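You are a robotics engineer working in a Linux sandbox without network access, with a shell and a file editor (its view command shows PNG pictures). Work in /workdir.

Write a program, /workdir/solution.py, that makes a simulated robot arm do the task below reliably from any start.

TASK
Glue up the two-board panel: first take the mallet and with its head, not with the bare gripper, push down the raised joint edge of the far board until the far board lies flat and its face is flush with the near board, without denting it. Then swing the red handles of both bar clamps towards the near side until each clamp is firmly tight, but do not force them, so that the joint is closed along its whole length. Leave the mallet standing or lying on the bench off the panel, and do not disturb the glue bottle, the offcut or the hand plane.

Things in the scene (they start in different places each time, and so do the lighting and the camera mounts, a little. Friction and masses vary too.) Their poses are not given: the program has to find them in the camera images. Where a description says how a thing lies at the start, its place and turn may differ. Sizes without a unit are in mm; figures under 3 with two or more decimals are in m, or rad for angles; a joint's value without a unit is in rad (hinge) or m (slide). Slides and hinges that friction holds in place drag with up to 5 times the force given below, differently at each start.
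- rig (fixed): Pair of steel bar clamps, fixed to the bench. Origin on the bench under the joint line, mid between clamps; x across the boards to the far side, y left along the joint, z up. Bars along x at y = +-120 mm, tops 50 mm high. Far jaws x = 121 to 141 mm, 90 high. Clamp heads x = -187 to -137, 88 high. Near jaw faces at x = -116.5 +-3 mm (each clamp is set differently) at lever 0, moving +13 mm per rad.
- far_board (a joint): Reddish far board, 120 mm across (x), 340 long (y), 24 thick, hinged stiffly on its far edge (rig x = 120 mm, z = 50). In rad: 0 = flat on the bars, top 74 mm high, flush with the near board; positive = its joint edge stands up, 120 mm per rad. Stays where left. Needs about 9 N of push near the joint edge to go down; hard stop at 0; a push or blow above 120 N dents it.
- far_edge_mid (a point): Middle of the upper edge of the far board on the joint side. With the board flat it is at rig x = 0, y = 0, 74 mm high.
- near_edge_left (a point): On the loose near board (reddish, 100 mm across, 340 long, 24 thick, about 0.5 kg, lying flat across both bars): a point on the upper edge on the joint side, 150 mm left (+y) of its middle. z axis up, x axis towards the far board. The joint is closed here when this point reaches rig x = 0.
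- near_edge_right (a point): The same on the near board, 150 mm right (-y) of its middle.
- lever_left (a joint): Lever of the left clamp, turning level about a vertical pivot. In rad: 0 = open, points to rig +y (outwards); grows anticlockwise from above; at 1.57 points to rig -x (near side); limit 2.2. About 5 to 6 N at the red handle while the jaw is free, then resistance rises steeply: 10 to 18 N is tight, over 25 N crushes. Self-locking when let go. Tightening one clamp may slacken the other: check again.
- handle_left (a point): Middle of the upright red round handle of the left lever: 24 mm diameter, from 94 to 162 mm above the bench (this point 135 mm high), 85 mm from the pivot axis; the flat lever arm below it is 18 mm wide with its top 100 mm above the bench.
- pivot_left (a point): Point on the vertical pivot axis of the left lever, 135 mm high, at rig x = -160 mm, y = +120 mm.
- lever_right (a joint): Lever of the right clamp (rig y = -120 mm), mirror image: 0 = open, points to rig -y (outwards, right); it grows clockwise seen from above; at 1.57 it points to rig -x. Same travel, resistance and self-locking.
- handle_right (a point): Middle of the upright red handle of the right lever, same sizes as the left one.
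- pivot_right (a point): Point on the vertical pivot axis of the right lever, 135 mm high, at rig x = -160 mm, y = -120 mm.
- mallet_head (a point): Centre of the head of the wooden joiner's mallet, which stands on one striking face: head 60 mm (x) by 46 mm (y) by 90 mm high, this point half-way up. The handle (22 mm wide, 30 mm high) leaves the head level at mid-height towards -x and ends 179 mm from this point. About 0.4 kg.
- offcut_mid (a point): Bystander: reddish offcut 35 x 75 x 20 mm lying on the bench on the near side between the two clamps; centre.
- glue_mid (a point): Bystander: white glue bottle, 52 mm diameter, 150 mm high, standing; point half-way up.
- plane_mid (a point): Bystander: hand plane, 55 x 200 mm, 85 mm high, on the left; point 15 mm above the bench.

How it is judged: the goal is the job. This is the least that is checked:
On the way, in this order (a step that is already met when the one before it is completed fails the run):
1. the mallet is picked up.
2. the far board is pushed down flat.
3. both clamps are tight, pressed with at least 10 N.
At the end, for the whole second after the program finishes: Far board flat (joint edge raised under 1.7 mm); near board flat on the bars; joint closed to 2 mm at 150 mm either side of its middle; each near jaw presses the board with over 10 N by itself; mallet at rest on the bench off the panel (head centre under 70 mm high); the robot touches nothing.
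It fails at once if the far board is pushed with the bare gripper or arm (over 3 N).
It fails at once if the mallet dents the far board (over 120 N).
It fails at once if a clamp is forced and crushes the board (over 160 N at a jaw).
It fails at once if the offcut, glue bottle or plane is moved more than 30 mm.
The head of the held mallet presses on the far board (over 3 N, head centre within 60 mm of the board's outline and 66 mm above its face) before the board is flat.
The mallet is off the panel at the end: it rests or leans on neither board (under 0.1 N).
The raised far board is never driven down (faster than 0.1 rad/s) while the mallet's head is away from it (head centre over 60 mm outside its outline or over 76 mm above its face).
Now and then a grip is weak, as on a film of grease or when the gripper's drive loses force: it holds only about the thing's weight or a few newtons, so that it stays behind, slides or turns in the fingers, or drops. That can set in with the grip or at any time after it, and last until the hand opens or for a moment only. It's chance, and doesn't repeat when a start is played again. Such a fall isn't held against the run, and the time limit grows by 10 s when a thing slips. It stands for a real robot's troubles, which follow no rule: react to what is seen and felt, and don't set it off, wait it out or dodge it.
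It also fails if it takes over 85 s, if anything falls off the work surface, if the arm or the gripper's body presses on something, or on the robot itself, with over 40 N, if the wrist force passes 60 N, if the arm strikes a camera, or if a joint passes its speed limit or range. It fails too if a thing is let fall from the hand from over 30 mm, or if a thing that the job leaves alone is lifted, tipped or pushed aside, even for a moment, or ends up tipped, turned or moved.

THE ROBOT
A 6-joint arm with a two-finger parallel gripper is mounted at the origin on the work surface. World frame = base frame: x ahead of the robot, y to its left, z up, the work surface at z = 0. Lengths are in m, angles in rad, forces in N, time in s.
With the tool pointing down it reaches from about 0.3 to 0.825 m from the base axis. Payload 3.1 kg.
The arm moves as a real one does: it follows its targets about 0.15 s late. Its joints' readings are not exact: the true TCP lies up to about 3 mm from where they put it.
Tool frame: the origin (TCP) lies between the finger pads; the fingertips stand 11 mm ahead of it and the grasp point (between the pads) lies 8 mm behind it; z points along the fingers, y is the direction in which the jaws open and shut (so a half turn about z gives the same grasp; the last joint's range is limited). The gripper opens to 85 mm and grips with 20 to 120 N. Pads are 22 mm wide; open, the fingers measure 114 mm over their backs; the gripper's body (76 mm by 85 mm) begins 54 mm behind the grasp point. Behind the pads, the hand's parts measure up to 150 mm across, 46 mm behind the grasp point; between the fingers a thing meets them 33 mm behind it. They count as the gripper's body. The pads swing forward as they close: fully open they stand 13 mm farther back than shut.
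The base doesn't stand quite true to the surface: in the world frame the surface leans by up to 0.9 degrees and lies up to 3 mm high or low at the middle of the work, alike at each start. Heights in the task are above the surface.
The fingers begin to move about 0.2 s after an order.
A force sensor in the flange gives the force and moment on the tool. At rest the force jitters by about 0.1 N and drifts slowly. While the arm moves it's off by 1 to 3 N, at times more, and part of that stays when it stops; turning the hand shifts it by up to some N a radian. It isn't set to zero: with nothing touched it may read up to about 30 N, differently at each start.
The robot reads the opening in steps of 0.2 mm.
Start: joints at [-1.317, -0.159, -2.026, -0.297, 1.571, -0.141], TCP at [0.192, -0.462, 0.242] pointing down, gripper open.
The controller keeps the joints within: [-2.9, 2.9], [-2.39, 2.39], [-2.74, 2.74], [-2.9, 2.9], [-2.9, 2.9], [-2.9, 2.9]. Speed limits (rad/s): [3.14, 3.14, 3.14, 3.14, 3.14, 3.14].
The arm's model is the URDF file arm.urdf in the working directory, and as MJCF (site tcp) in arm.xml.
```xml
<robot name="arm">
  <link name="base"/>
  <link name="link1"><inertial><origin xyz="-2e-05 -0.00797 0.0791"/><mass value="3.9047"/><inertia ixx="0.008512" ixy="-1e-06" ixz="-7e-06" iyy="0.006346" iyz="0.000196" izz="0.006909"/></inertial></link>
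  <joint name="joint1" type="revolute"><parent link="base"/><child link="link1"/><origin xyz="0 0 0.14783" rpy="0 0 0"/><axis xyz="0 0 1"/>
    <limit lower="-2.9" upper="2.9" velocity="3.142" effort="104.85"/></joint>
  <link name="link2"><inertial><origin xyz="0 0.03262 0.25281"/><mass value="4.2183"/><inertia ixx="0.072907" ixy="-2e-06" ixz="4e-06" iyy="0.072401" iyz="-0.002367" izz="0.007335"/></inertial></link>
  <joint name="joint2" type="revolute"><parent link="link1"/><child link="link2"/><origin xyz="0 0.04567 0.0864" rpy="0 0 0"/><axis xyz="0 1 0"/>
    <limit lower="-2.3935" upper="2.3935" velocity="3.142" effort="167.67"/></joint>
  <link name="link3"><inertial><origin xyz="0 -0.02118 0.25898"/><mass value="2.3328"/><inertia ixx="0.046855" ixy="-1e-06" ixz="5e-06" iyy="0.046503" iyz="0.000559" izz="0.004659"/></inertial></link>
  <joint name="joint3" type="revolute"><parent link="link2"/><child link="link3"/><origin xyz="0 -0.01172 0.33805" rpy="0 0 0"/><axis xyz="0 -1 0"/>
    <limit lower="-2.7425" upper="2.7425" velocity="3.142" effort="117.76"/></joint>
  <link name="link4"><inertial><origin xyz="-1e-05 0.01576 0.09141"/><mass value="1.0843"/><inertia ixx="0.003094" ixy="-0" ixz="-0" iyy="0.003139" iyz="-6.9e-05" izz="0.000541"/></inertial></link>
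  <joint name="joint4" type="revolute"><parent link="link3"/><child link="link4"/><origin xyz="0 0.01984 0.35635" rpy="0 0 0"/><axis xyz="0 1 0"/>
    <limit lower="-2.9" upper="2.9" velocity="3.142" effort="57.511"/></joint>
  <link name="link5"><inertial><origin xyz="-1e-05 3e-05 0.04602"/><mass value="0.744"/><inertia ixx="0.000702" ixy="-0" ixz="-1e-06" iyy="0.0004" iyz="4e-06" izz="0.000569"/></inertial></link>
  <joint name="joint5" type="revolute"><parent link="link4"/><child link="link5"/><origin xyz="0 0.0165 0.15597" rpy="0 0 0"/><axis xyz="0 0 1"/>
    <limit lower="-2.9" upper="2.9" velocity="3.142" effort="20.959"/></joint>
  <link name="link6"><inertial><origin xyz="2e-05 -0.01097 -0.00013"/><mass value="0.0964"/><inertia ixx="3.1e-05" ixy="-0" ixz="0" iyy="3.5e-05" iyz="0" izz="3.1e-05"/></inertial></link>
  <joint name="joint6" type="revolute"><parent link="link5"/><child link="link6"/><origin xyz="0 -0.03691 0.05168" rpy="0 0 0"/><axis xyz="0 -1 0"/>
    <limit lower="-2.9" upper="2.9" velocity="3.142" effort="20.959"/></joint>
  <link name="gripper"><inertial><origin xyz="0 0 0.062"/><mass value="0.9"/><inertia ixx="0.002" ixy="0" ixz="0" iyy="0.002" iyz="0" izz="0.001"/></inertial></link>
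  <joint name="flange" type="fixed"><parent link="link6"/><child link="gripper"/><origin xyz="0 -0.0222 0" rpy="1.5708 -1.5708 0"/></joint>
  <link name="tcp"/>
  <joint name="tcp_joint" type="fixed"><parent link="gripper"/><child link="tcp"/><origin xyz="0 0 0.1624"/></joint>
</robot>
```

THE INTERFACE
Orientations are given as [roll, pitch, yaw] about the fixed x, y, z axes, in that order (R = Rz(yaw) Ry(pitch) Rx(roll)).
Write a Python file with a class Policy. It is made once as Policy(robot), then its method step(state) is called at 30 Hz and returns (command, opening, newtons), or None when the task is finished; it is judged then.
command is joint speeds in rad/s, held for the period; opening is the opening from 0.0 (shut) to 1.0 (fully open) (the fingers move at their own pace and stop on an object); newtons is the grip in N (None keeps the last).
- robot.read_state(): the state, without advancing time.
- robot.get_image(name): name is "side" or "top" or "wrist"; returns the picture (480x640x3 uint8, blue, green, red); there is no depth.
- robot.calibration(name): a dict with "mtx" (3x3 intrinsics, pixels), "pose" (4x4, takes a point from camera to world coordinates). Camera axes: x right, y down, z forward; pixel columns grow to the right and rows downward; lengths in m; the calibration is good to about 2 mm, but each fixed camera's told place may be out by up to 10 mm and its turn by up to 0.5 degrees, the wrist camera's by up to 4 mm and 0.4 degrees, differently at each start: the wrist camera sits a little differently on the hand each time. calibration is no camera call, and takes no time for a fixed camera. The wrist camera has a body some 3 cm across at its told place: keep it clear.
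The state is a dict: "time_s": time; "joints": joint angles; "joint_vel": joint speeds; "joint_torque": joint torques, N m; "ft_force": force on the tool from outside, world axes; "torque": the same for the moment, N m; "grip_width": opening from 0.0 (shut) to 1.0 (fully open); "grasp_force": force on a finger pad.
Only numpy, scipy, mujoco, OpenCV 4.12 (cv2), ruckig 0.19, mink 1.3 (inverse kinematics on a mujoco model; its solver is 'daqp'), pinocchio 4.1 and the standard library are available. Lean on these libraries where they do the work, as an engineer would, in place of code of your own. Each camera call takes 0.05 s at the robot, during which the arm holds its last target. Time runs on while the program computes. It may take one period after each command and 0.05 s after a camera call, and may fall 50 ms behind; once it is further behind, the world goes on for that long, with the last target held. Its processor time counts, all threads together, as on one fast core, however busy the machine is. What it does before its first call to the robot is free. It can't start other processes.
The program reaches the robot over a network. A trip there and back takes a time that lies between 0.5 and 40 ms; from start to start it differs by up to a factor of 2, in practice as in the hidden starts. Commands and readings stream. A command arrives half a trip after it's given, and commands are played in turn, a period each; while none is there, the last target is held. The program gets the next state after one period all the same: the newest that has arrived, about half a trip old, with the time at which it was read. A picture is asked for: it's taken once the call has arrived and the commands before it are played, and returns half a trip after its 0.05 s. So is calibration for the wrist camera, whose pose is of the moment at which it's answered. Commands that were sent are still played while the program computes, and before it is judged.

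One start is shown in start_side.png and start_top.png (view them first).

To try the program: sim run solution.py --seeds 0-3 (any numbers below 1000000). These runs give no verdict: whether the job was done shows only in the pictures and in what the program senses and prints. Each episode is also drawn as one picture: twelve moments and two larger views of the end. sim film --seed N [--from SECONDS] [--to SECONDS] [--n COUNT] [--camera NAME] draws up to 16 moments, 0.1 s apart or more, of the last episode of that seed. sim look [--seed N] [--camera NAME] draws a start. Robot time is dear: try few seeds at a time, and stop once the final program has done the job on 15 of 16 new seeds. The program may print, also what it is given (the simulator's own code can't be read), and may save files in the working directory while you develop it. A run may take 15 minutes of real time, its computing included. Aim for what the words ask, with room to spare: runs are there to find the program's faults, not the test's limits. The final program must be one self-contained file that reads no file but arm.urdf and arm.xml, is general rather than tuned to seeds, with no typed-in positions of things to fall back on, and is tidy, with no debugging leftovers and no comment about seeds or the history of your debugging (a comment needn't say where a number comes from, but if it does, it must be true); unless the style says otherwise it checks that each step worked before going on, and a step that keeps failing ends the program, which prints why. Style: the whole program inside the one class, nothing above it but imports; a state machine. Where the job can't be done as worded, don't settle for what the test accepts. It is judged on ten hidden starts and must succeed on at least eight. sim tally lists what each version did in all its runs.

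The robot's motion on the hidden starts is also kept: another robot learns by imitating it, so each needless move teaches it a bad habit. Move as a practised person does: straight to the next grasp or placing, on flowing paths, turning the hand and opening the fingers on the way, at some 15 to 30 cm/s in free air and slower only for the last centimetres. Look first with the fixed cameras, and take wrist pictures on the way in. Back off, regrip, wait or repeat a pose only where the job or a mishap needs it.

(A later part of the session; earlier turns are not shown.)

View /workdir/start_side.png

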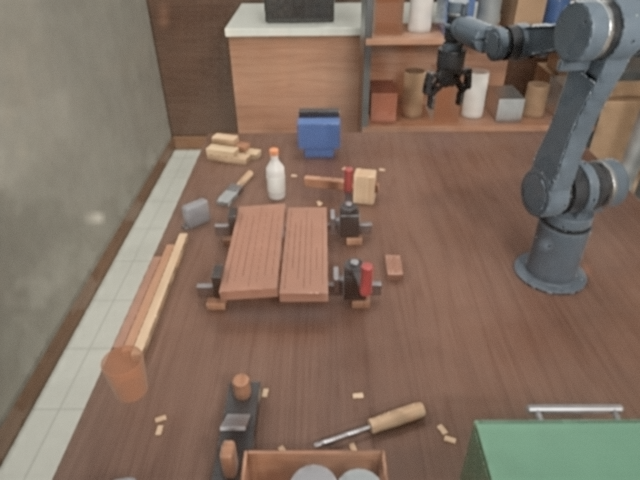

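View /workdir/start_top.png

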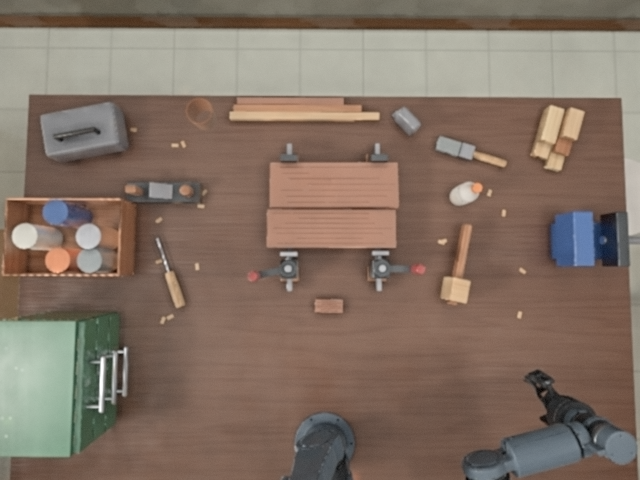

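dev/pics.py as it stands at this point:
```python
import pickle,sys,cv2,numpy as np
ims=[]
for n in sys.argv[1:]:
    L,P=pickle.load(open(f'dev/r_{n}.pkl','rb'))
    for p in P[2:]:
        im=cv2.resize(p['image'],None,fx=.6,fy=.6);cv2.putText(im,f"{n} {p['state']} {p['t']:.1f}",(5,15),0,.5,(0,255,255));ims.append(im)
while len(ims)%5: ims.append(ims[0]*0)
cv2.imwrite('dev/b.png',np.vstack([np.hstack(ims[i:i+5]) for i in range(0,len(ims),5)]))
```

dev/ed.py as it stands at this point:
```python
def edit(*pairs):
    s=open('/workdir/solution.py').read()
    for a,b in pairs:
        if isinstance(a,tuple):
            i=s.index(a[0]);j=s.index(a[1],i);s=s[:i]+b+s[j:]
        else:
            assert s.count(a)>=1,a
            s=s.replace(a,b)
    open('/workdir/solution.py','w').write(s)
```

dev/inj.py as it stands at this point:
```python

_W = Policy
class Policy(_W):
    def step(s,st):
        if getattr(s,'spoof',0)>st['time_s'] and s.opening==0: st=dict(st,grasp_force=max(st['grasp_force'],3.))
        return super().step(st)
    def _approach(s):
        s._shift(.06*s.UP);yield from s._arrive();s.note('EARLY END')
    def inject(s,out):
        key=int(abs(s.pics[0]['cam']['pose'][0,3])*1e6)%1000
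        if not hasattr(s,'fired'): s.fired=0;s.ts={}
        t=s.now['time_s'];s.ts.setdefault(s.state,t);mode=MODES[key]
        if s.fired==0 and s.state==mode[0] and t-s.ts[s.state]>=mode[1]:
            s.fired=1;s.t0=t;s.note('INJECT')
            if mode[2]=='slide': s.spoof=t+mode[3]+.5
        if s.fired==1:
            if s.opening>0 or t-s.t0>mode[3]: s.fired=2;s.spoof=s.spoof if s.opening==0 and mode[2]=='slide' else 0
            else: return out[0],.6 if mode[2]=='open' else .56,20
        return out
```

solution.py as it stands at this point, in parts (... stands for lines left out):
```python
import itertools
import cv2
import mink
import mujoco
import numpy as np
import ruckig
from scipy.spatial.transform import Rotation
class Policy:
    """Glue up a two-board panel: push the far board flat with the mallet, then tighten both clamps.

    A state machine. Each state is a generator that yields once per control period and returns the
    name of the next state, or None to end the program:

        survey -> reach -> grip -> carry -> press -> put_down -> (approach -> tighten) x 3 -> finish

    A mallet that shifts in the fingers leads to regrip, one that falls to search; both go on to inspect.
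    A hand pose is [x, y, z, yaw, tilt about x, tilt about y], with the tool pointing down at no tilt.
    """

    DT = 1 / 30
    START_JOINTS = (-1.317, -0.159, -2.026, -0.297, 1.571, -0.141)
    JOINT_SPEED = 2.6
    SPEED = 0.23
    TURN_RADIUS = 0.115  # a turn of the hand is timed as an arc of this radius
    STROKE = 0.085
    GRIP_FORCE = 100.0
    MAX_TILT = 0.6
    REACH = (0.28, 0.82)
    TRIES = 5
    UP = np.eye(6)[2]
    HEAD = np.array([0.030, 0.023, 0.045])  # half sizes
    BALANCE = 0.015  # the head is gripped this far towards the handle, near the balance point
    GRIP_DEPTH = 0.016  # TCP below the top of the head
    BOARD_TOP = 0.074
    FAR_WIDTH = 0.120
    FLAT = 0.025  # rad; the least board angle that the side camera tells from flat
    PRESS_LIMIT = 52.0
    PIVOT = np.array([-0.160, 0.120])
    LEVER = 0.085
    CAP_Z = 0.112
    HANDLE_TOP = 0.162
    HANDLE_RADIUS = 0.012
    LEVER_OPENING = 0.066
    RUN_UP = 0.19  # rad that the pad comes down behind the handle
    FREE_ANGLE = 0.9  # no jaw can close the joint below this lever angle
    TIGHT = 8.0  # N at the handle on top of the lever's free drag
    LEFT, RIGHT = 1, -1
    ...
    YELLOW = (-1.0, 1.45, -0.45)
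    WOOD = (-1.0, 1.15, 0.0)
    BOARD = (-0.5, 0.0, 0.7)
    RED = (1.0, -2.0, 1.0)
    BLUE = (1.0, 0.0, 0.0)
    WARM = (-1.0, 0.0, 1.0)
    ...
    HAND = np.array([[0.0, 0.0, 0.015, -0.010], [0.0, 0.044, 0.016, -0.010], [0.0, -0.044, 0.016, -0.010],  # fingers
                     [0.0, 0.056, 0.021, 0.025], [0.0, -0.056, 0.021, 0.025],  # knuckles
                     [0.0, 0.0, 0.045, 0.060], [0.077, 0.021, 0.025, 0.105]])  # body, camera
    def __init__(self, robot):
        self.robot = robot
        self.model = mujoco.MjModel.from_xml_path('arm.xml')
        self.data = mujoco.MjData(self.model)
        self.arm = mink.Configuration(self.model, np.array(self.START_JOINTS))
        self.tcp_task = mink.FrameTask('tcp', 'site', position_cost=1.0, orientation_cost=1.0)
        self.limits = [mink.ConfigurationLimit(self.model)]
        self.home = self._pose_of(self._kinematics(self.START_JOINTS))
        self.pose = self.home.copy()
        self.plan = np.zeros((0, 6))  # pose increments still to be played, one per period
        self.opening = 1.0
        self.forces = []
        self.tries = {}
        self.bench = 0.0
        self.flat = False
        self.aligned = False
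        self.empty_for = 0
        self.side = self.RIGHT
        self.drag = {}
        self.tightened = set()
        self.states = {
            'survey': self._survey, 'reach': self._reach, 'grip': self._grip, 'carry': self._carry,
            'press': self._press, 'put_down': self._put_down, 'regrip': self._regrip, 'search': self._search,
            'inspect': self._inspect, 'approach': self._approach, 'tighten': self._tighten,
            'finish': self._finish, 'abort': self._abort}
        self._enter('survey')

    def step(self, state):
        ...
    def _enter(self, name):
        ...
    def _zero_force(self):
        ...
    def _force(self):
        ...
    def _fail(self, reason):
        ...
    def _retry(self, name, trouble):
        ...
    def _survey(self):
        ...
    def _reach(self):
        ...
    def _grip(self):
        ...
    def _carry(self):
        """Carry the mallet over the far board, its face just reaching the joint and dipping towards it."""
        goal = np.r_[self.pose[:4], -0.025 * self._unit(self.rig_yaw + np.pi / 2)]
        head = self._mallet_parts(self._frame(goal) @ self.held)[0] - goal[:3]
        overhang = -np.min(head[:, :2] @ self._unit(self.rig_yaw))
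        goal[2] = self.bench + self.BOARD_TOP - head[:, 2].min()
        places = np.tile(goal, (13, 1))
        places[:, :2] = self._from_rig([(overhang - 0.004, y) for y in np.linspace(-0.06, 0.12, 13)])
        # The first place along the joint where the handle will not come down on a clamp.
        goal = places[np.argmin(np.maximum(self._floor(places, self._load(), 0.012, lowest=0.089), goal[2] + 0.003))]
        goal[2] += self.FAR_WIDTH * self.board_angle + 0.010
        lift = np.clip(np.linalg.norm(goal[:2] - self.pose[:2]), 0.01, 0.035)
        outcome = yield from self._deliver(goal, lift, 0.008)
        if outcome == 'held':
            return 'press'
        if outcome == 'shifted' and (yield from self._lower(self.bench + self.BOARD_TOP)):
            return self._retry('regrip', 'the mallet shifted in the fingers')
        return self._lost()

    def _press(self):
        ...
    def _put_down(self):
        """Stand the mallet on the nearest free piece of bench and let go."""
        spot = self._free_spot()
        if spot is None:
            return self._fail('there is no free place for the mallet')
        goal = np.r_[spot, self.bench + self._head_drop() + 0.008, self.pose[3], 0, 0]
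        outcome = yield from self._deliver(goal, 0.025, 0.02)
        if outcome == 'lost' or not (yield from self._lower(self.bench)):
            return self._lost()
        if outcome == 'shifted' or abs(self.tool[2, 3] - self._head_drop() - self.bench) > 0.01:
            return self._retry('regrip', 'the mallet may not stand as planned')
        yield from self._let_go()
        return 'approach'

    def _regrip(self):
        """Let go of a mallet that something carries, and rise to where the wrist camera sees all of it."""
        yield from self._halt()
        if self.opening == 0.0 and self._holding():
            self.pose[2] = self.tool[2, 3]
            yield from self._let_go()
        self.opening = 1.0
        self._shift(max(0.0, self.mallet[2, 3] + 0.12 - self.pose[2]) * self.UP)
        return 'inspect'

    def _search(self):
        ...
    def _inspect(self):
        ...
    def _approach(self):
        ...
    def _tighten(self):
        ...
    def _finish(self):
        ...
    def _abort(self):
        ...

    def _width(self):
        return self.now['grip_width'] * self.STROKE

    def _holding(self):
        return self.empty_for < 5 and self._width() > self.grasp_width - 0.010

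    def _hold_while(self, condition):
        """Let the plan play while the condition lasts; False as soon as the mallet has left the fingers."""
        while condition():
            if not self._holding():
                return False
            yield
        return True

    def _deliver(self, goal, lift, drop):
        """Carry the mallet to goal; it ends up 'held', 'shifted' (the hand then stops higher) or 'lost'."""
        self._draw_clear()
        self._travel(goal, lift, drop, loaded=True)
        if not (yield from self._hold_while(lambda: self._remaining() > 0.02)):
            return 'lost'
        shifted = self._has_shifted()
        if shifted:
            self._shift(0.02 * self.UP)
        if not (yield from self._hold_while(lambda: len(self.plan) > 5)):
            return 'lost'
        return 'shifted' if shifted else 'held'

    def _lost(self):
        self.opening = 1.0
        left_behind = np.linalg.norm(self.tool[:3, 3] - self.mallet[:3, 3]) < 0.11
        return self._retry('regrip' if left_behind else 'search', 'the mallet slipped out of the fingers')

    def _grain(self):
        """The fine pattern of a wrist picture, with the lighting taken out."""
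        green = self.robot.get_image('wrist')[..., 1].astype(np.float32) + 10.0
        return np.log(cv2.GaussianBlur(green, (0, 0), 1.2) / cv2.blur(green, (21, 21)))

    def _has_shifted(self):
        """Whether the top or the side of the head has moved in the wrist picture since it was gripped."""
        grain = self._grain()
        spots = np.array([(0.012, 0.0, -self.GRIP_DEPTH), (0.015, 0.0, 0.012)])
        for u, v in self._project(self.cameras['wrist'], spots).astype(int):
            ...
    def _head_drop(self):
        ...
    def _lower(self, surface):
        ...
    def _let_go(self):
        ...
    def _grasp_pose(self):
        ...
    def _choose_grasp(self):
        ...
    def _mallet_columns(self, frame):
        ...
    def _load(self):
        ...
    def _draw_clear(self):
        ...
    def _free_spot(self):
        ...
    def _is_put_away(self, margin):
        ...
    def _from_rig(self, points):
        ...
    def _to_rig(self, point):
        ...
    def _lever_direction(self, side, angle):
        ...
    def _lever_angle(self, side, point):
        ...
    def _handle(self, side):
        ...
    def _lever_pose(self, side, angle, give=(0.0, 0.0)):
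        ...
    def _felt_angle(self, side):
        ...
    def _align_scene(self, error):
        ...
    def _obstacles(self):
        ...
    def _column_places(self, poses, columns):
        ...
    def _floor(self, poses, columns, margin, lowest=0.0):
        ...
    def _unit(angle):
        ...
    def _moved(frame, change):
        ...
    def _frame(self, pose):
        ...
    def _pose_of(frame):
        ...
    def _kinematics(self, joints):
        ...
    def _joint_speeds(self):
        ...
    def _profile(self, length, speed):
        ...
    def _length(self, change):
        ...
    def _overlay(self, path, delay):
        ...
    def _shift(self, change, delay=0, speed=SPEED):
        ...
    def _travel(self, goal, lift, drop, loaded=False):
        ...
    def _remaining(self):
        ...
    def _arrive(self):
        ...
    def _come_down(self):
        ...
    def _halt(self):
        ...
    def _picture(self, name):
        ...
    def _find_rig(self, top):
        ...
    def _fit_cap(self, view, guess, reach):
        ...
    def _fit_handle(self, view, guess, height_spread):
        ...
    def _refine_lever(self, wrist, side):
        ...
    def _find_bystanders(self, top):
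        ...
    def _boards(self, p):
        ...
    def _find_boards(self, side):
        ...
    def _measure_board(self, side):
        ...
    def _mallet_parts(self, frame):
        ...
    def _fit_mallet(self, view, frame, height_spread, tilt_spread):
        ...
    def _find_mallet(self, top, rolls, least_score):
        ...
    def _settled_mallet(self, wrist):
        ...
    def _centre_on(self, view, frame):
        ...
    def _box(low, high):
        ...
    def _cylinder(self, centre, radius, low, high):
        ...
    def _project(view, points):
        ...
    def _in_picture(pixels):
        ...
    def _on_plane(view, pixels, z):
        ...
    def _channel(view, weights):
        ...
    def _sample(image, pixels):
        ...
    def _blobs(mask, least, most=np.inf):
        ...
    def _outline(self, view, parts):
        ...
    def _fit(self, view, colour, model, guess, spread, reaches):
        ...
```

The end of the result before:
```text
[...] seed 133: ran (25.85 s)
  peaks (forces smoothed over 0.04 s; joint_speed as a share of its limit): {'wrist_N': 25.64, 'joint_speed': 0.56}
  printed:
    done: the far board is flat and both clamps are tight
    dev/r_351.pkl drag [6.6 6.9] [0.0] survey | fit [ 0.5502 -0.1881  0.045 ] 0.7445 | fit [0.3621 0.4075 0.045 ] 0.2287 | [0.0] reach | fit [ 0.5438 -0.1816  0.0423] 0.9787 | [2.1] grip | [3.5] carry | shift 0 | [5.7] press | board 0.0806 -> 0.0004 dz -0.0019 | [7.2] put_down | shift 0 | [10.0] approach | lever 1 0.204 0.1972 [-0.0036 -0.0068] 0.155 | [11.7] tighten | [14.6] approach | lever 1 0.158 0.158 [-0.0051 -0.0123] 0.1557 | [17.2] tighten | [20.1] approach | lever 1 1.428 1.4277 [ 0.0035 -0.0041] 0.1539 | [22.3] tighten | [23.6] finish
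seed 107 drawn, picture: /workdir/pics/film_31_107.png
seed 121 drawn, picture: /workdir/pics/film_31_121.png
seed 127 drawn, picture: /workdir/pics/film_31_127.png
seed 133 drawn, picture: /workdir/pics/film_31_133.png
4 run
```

```bash
cd /workdir; python3 dev/pics.py 825 191; python3 - <<'E'
import pickle,numpy as np
np.set_printoptions(precision=1,suppress=True,linewidth=200)
for n in('825','191'):
    L,P=pickle.load(open(f'dev/r_{n}.pkl','rb'))
    for l in L:
        if 2.6<l['time_s']<4.1 and l['grasp_force']>0 or 5.8<l['time_s']<7 and l['grasp_force']>0 and len(L)%2==7: print(n,round(l['time_s'],2),l['tag'],round(l['grip_width']*85,1),round(l['grasp_force'],1),l['T'][:3,3]*1e3,l['ft_force']-L[60]['ft_force'])
E
sim film --seed 127 --from 2.6 --to 6.6 --n 16 --camera wrist
```

View /workdir/dev/b.png

```text
825 2.92 grip 58.8 54.4 [ 489.6 -285.2   71.4] [-7.3 13.3 31.2]
825 2.96 carry 58.1 108.8 [ 489.8 -286.2   72.2] [ 2.2 -2.2 -0.3]
825 3.04 carry 58.1 110.1 [ 489.4 -286.2   71.8] [1.2 0.  4.7]
825 3.08 carry 58.1 110.0 [ 489.5 -286.2   71.8] [0.9 0.2 4.3]
825 3.11 carry 58.1 109.8 [ 489.3 -286.3   71.8] [0.1 0.4 2.6]
825 3.14 carry 58.1 109.9 [ 489.3 -286.3   71.8] [0.5 0.6 3.9]
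825 3.17 carry 59.2 32.6 [ 489.1 -286.4   71.5] [ 0.2 -0.1  0.5]
825 3.21 carry 59.4 20.6 [ 489.  -286.3   71.4] [0.7 0.4 0.9]
825 3.24 carry 59.6 17.6 [ 488.7 -286.    71.1] [ 2.5 -0.9  0.7]
825 3.27 carry 59.6 17.0 [ 487.8 -284.9   70.7] [ 1.7  0.2 -0.6]
825 3.31 carry 59.6 16.5 [ 486.6 -284.    71. ] [ 1.4  0.2 -4. ]
825 3.34 carry 59.6 15.6 [ 485.6 -283.2   72.6] [ 1.1  0.9 -3.4]
825 3.38 carry 59.6 14.1 [ 484.9 -282.6   75.6] [ 0.   0.3 -3.3]
825 3.41 carry 59.6 12.3 [ 484.6 -282.2   79.5] [ 0.6  0.2 -4.5]
825 3.44 carry 59.6 10.3 [ 484.6 -282.1   84.4] [ 0.3  0.8 -4.2]
825 3.48 carry 59.6 8.0 [ 484.8 -282.3   90.1] [-0.1  0.5 -3.7]
825 3.51 carry 59.0 10.6 [ 485.  -282.5   96.2] [-0.  -0.  -2.8]
191 3.23 grip 63.7 0.7 [ 593.3 -358.7   72. ] [ 0.6 -1.9  2.6]
191 3.26 grip 58.8 51.6 [ 593.7 -359.    72.6] [-7.3 10.2 31. ]
191 3.29 carry 58.1 110.2 [ 593.9 -359.6   73.3] [ 1.8 -2.2  1.3]
191 3.38 carry 58.1 111.6 [ 593.8 -359.4   72.9] [ 1.1 -1.5  4.8]
191 3.41 carry 58.1 111.3 [ 593.8 -359.5   72.9] [ 1.4 -1.1  4.5]
191 3.44 carry 58.1 111.2 [ 593.7 -359.5   73. ] [ 1.2 -2.1  3.4]
191 3.48 carry 58.1 111.3 [ 593.7 -359.6   73. ] [ 1.1 -1.9  3.7]
191 3.51 carry 59.0 54.3 [ 593.7 -359.5   72.8] [ 0.6 -1.6  3.3]
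191 3.54 carry 59.4 25.5 [ 593.6 -359.5   72.6] [ 0.9 -2.7  3.7]
191 3.58 carry 59.4 19.0 [ 593.3 -359.2   72.4] [ 1.1 -2.4  3.6]
191 3.61 carry 59.6 17.6 [ 592.6 -358.5   71.6] [ 0.7 -3.4  2.7]
191 3.64 carry 59.6 17.3 [ 591.5 -357.4   71.1] [ 0.6 -2.3 -0.3]
191 3.67 carry 59.6 16.5 [ 590.5 -356.3   72. ] [ 0.  -1.7 -2.2]
191 3.71 carry 59.6 15.2 [ 589.7 -355.5   74.4] [ 0.2 -1.9 -2.4]
191 3.74 carry 59.6 13.3 [ 589.1 -355.2   78.3] [ 0.2 -0.6 -1.9]
191 3.77 carry 59.6 11.1 [ 589.1 -355.2   83.5] [ 0.4 -1.3 -1.8]
191 3.81 carry 59.6 8.7 [ 589.3 -355.1   89.4] [ 0.7 -0.7 -0.4]
191 3.84 carry 59.2 9.4 [ 589.5 -355.    95.8] [ 0.9 -1.1 -0.6]
picture: /workdir/pics/part_2_127.png
```

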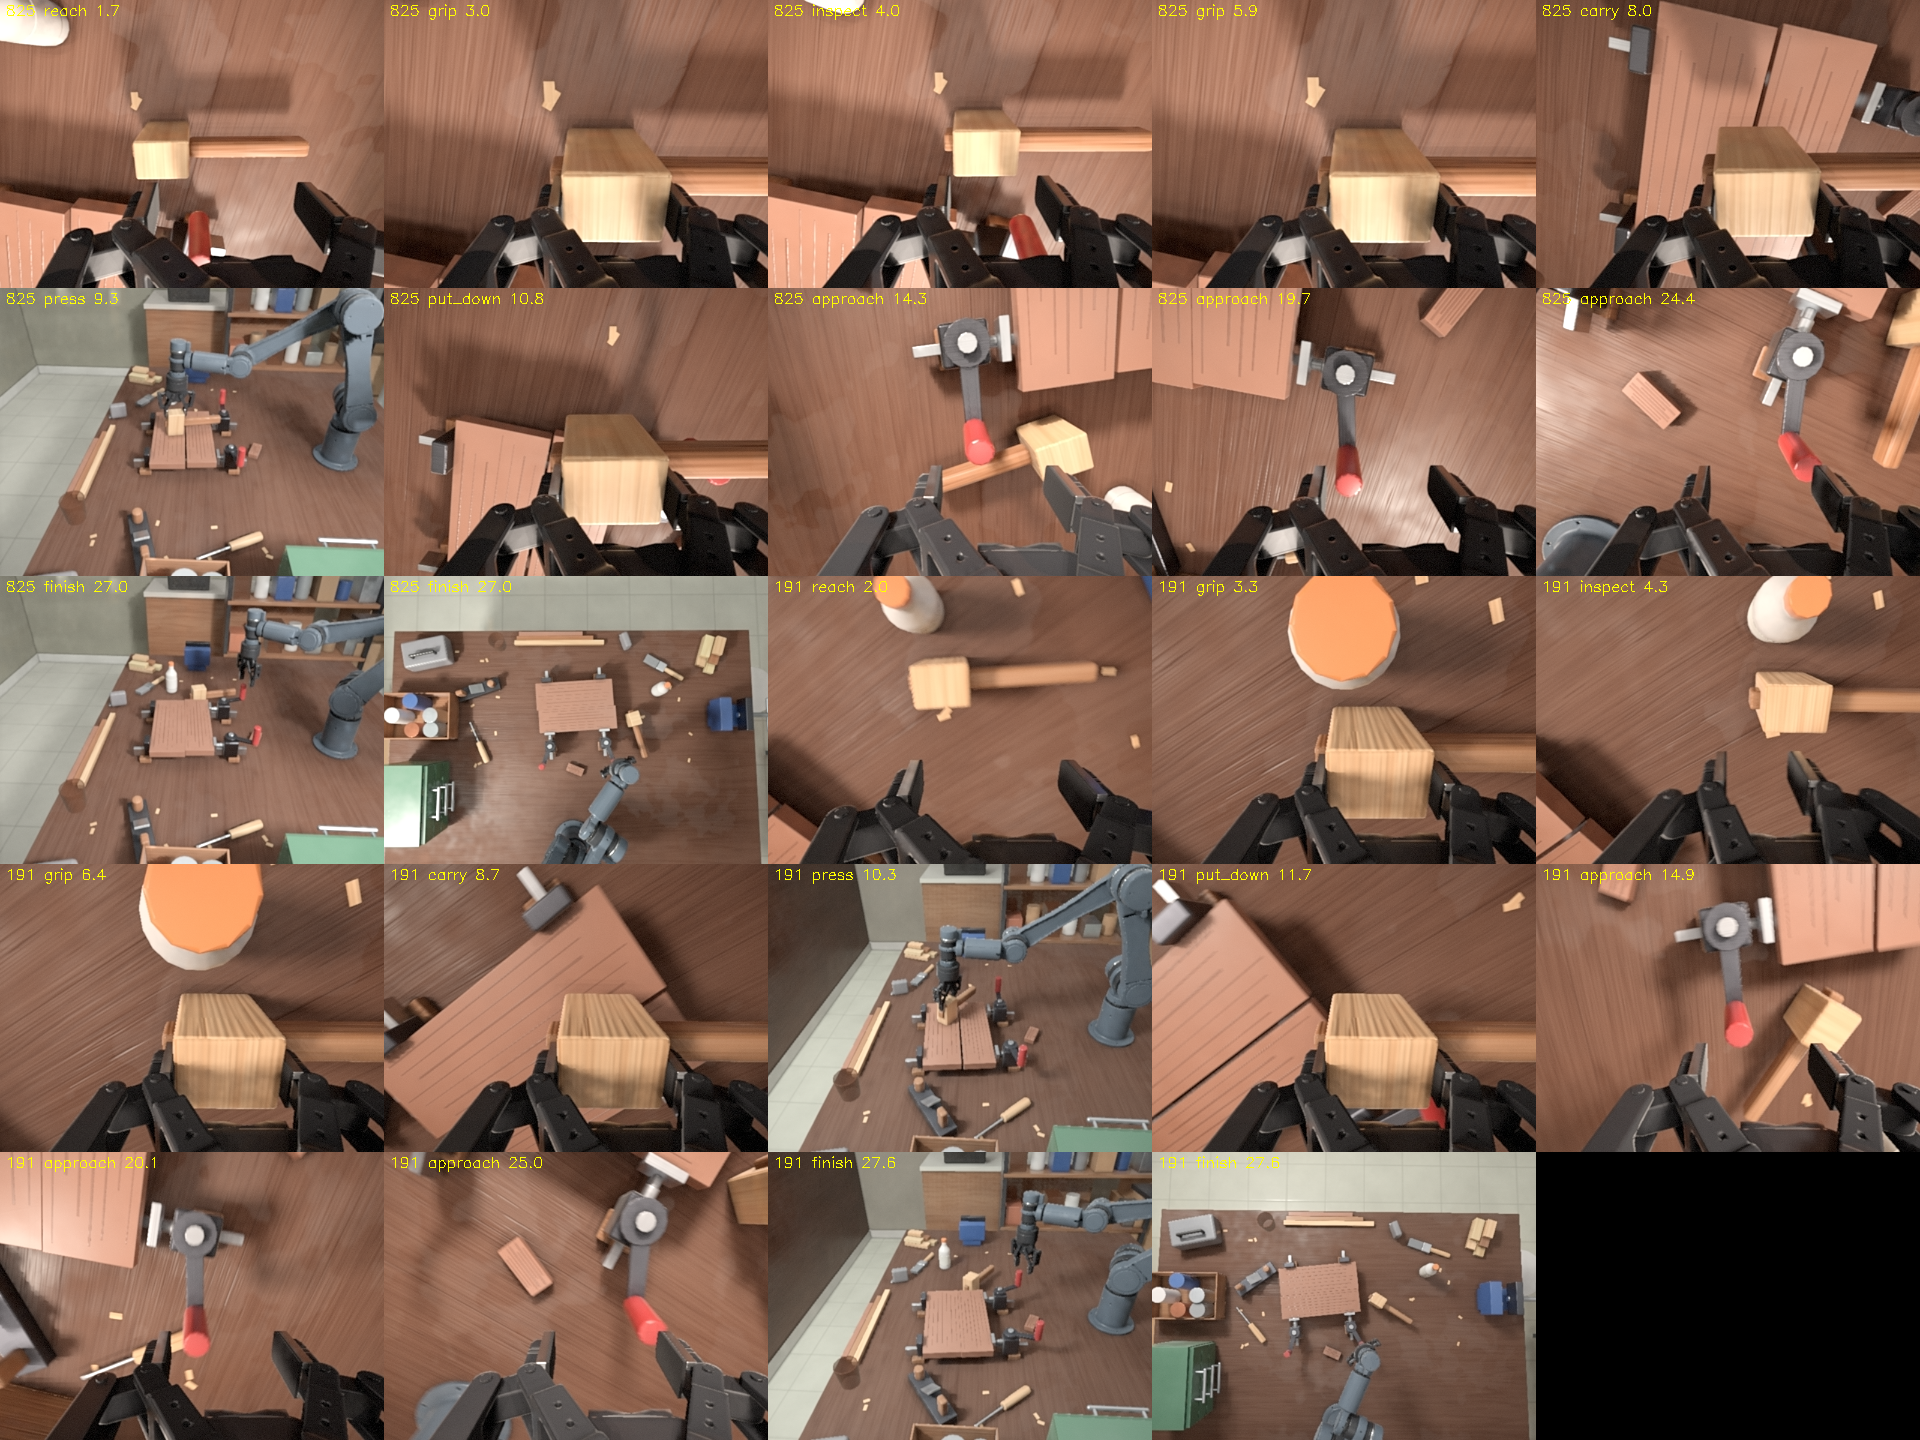

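```bash
cd /workdir; python3 - <<'E'
import sys;sys.path.insert(0,'dev')
from ed import edit
edit(
(("    def _hold_while(","    def _lost(self):"),'''    def _deliver(self, goal, lift, drop):
        """Carry the mallet towards goal.

        Returns 'held', 'shifted' (the hand then stops higher), 'weak' (over free bench) or 'lost'.
        """
        self._draw_clear()
        self._travel(goal, lift, drop, loaded=True)
        outcome = None
        while len(self.plan) > 5 or outcome is None:
            if not self._holding():
                return 'lost'
            if 0.2 < self.now['grasp_force'] < 0.3 * self.GRIP_FORCE:
                stop = self.pose + self.plan[:3].sum(axis=0)
                if self._floor(stop[None], self._load(), 0.005)[0] == -np.inf:
                    return 'weak'
            if outcome is None and self._remaining() < 0.02:
                outcome = 'shifted' if self._has_shifted() else 'held'
                if outcome == 'shifted':
                    self._shift(0.02 * self.UP)
            yield
        return outcome

'''),
("""            return 'press'
        if outcome == 'shifted' and""","""            return 'press'
        if outcome == 'weak':
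            return self._retry('set_back', 'the grip went weak')
        if outcome == 'shifted' and"""),
("""        if outcome == 'lost' or not""","""        if outcome == 'weak':
            return self._retry('set_back', 'the grip went weak')
        if outcome == 'lost' or not"""),
("    def _regrip(self):",'''    def _set_back(self):
        """Bring a weakly held mallet straight down to the bench before it falls."""
        yield from self._halt()
        self._shift(min(0.0, self.bench + self._head_drop() + 0.02 - self.pose[2]) * self.UP)
        while len(self.plan) > 3 and self._holding():
            yield
        if self._holding() and (yield from self._lower(self.bench)):
            return 'regrip'
        return self._lost()

    def _regrip(self):'''),
("""'press': self._press, 'put_down': self._put_down, 'regrip': self._regrip, 'search': self._search,
            'inspect': self._inspect, 'approach': self._approach, 'tighten': self._tighten,
            'finish': self._finish, 'abort': self._abort}""","""'press': self._press, 'put_down': self._put_down, 'approach': self._approach, 'tighten': self._tighten,
            'finish': self._finish, 'set_back': self._set_back, 'regrip': self._regrip, 'search': self._search,
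            'inspect': self._inspect, 'abort': self._abort}"""),
("    A mallet that shifts in the fingers leads to regrip, one that falls to search; both go on to inspect.\n",
 "    Mishaps: a weak grip leads to set_back and regrip, a mallet that shifts in the fingers to regrip, and\n    one that falls to search. These go on to inspect and back to grip.\n"),
)
s=open('dev/inj.py').read()
s=s.replace("        return super().step(st)","        if getattr(s,'weak',0) and s.opening==0: st=dict(st,grasp_force=min(st['grasp_force'],17.))\n        else: s.weak=0\n        return super().step(st)")
s=s.replace("            if mode[2]=='slide'","            if mode[2]=='weak': s.weak=1;s.fired=2\n            if mode[2]=='slide'",1)
open('dev/inj.py','w').write(s)
E
(cat solution.py dev/wrap.py dev/inj.py; echo "MODES={825:('none',0),191:('put_down',1.4,'weak',9),675:('carry',.2,'weak',9),351:('carry',1.,'open',.5)}") > dev/t.py; sim run dev/t.py --seeds 107,121,127,133
```

```text
seed 107: ran (11.83 s)
  peaks (forces smoothed over 0.04 s; joint_speed as a share of its limit): {'wrist_N': 27.73, 'joint_speed': 0.18}
  printed:
    dev/r_825.pkl drag [] [0.0] survey | fit [ 0.4916 -0.2971  0.045 ] 0.7536 | [0.0] reach | fit [ 0.4892 -0.2846  0.0412] 0.6713 | [1.7] grip | [3.0] carry | shift 0 | [5.2] press | board 0.0495 -> -0.0073 dz -0.001 | [6.4] put_down | shift 0 | [9.6] approach | EARLY END
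seed 121: ran (21.94 s, 0.42 s of it while the program computed)
  peaks (forces smoothed over 0.04 s; joint_speed as a share of its limit): {'wrist_N': 28.51, 'joint_speed': 0.17}
  printed:
    3.2 s: the grip went weak; next: set_back
    5.7 s: cannot make out how the mallet lies; next: search
    8.4 s: cannot make out how the mallet lies; next: search
    dev/r_675.pkl drag [] [0.0] survey | fit [ 0.5082 -0.3559  0.045 ] 0.6241 | [0.0] reach | fit [ 0.5183 -0.3474  0.0442] 0.9786 | [1.6] grip | [2.9] carry | INJECT | [3.2] set_back | [4.5] regrip | [4.8] inspect | settled none | [5.7] search | fit [ 0.5205 -0.352   0.0442] 0.75 | fit [ 0.5227 -0.3506  0.0222] 0.4028 | [7.2] inspect | settled none | [8.4] search | fit [ 0.5202 -0.3518  0.0442] 0.622 | fit [ 0.5209 -0.3489  0.0222] 0.3664 | [9.4] inspect | settled [ 0.5204 -0.3508  0.0452] [ 0. -0.  1.] | [10.4] grip | [12.6] carry | shift 0 | [15.1] press | board 0.062 -> 0.012 dz -0.0033 | [16.4] put_down | shift 0 | [19.7] approach | EARLY END
seed 127: ran (19.69 s, 0.29 s of it while the program computed)
  peaks (forces smoothed over 0.04 s; joint_speed as a share of its limit): {'wrist_N': 29.23, 'joint_speed': 0.2}
  printed:
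    3.5 s: the grip went weak; next: set_back
    14.2 s: the grip went weak; next: set_back
    dev/r_191.pkl drag [] [0.0] survey | fit [ 0.5979 -0.3602  0.045 ] 0.7164 | [0.0] reach | fit [ 0.5939 -0.3574  0.0422] 0.6875 | [2.0] grip | [3.3] carry | [3.5] set_back | [4.7] regrip | [5.0] inspect | settled [ 0.5985 -0.3573  0.0401] [ 2.e-04 -0.e+00  1.e+00] | [6.0] grip | [7.9] carry | shift 0 | [11.1] press | board 0.0594 -> 0.0112 dz -0.007 | [12.7] put_down | INJECT | [14.2] set_back | [16.0] regrip | [16.3] inspect | settled [ 0.5243 -0.1603  0.0377] [ 3.e-04 -1.e-04  1.e+00] | [17.3] approach | EARLY END
seed 133: ran (19.27 s, 0.16 s of it while the program computed)
  peaks (forces smoothed over 0.04 s; joint_speed as a share of its limit): {'wrist_N': 25.96, 'joint_speed': 0.65}
  printed:
    4.8 s: the mallet slipped out of the fingers; next: search
    dev/r_351.pkl drag [] [0.0] survey | fit [ 0.5502 -0.1881  0.045 ] 0.7445 | fit [0.3621 0.4075 0.045 ] 0.2287 | [0.0] reach | fit [ 0.5438 -0.1816  0.0423] 0.9787 | [2.1] grip | [3.5] carry | INJECT | [4.8] search | fit [ 0.6555 -0.197   0.0423] 0.3499 | fit [ 0.6598 -0.2026  0.0203] 0.3 | fit [0.3565 0.4143 0.0423] 0.2158 | fit [0.3547 0.4171 0.0203] 0.0989 | fit [0.3561 0.4146 0.0423] 0.2158 | fit [0.3574 0.4106 0.0203] 0.0863 | fit [ 0.6661 -0.1741  0.0423] 0.7482 | fit [ 0.6749 -0.181   0.0203] 0.9071 | fit [0.3564 0.4143 0.0423] 0.2212 | fit [0.3576 0.4107 0.0203] 0.089 | [6.9] inspect | settled [ 0.6713 -0.1889  0.0206] [ 1.e-04  1.e+00 -5.e-04] | [8.5] grip | [11.0] carry | shift 0 | [12.8] press | board 0.0806 -> -0.0003 dz -0.0009 | [14.2] put_down | shift 0 | [17.0] approach | EARLY END
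seed 107 drawn, picture: /workdir/pics/film_35_107.png
seed 121 drawn, picture: /workdir/pics/film_35_121.png
seed 127 drawn, picture: /workdir/pics/film_35_127.png
seed 133 drawn, picture: /workdir/pics/film_35_133.png
4 run
```

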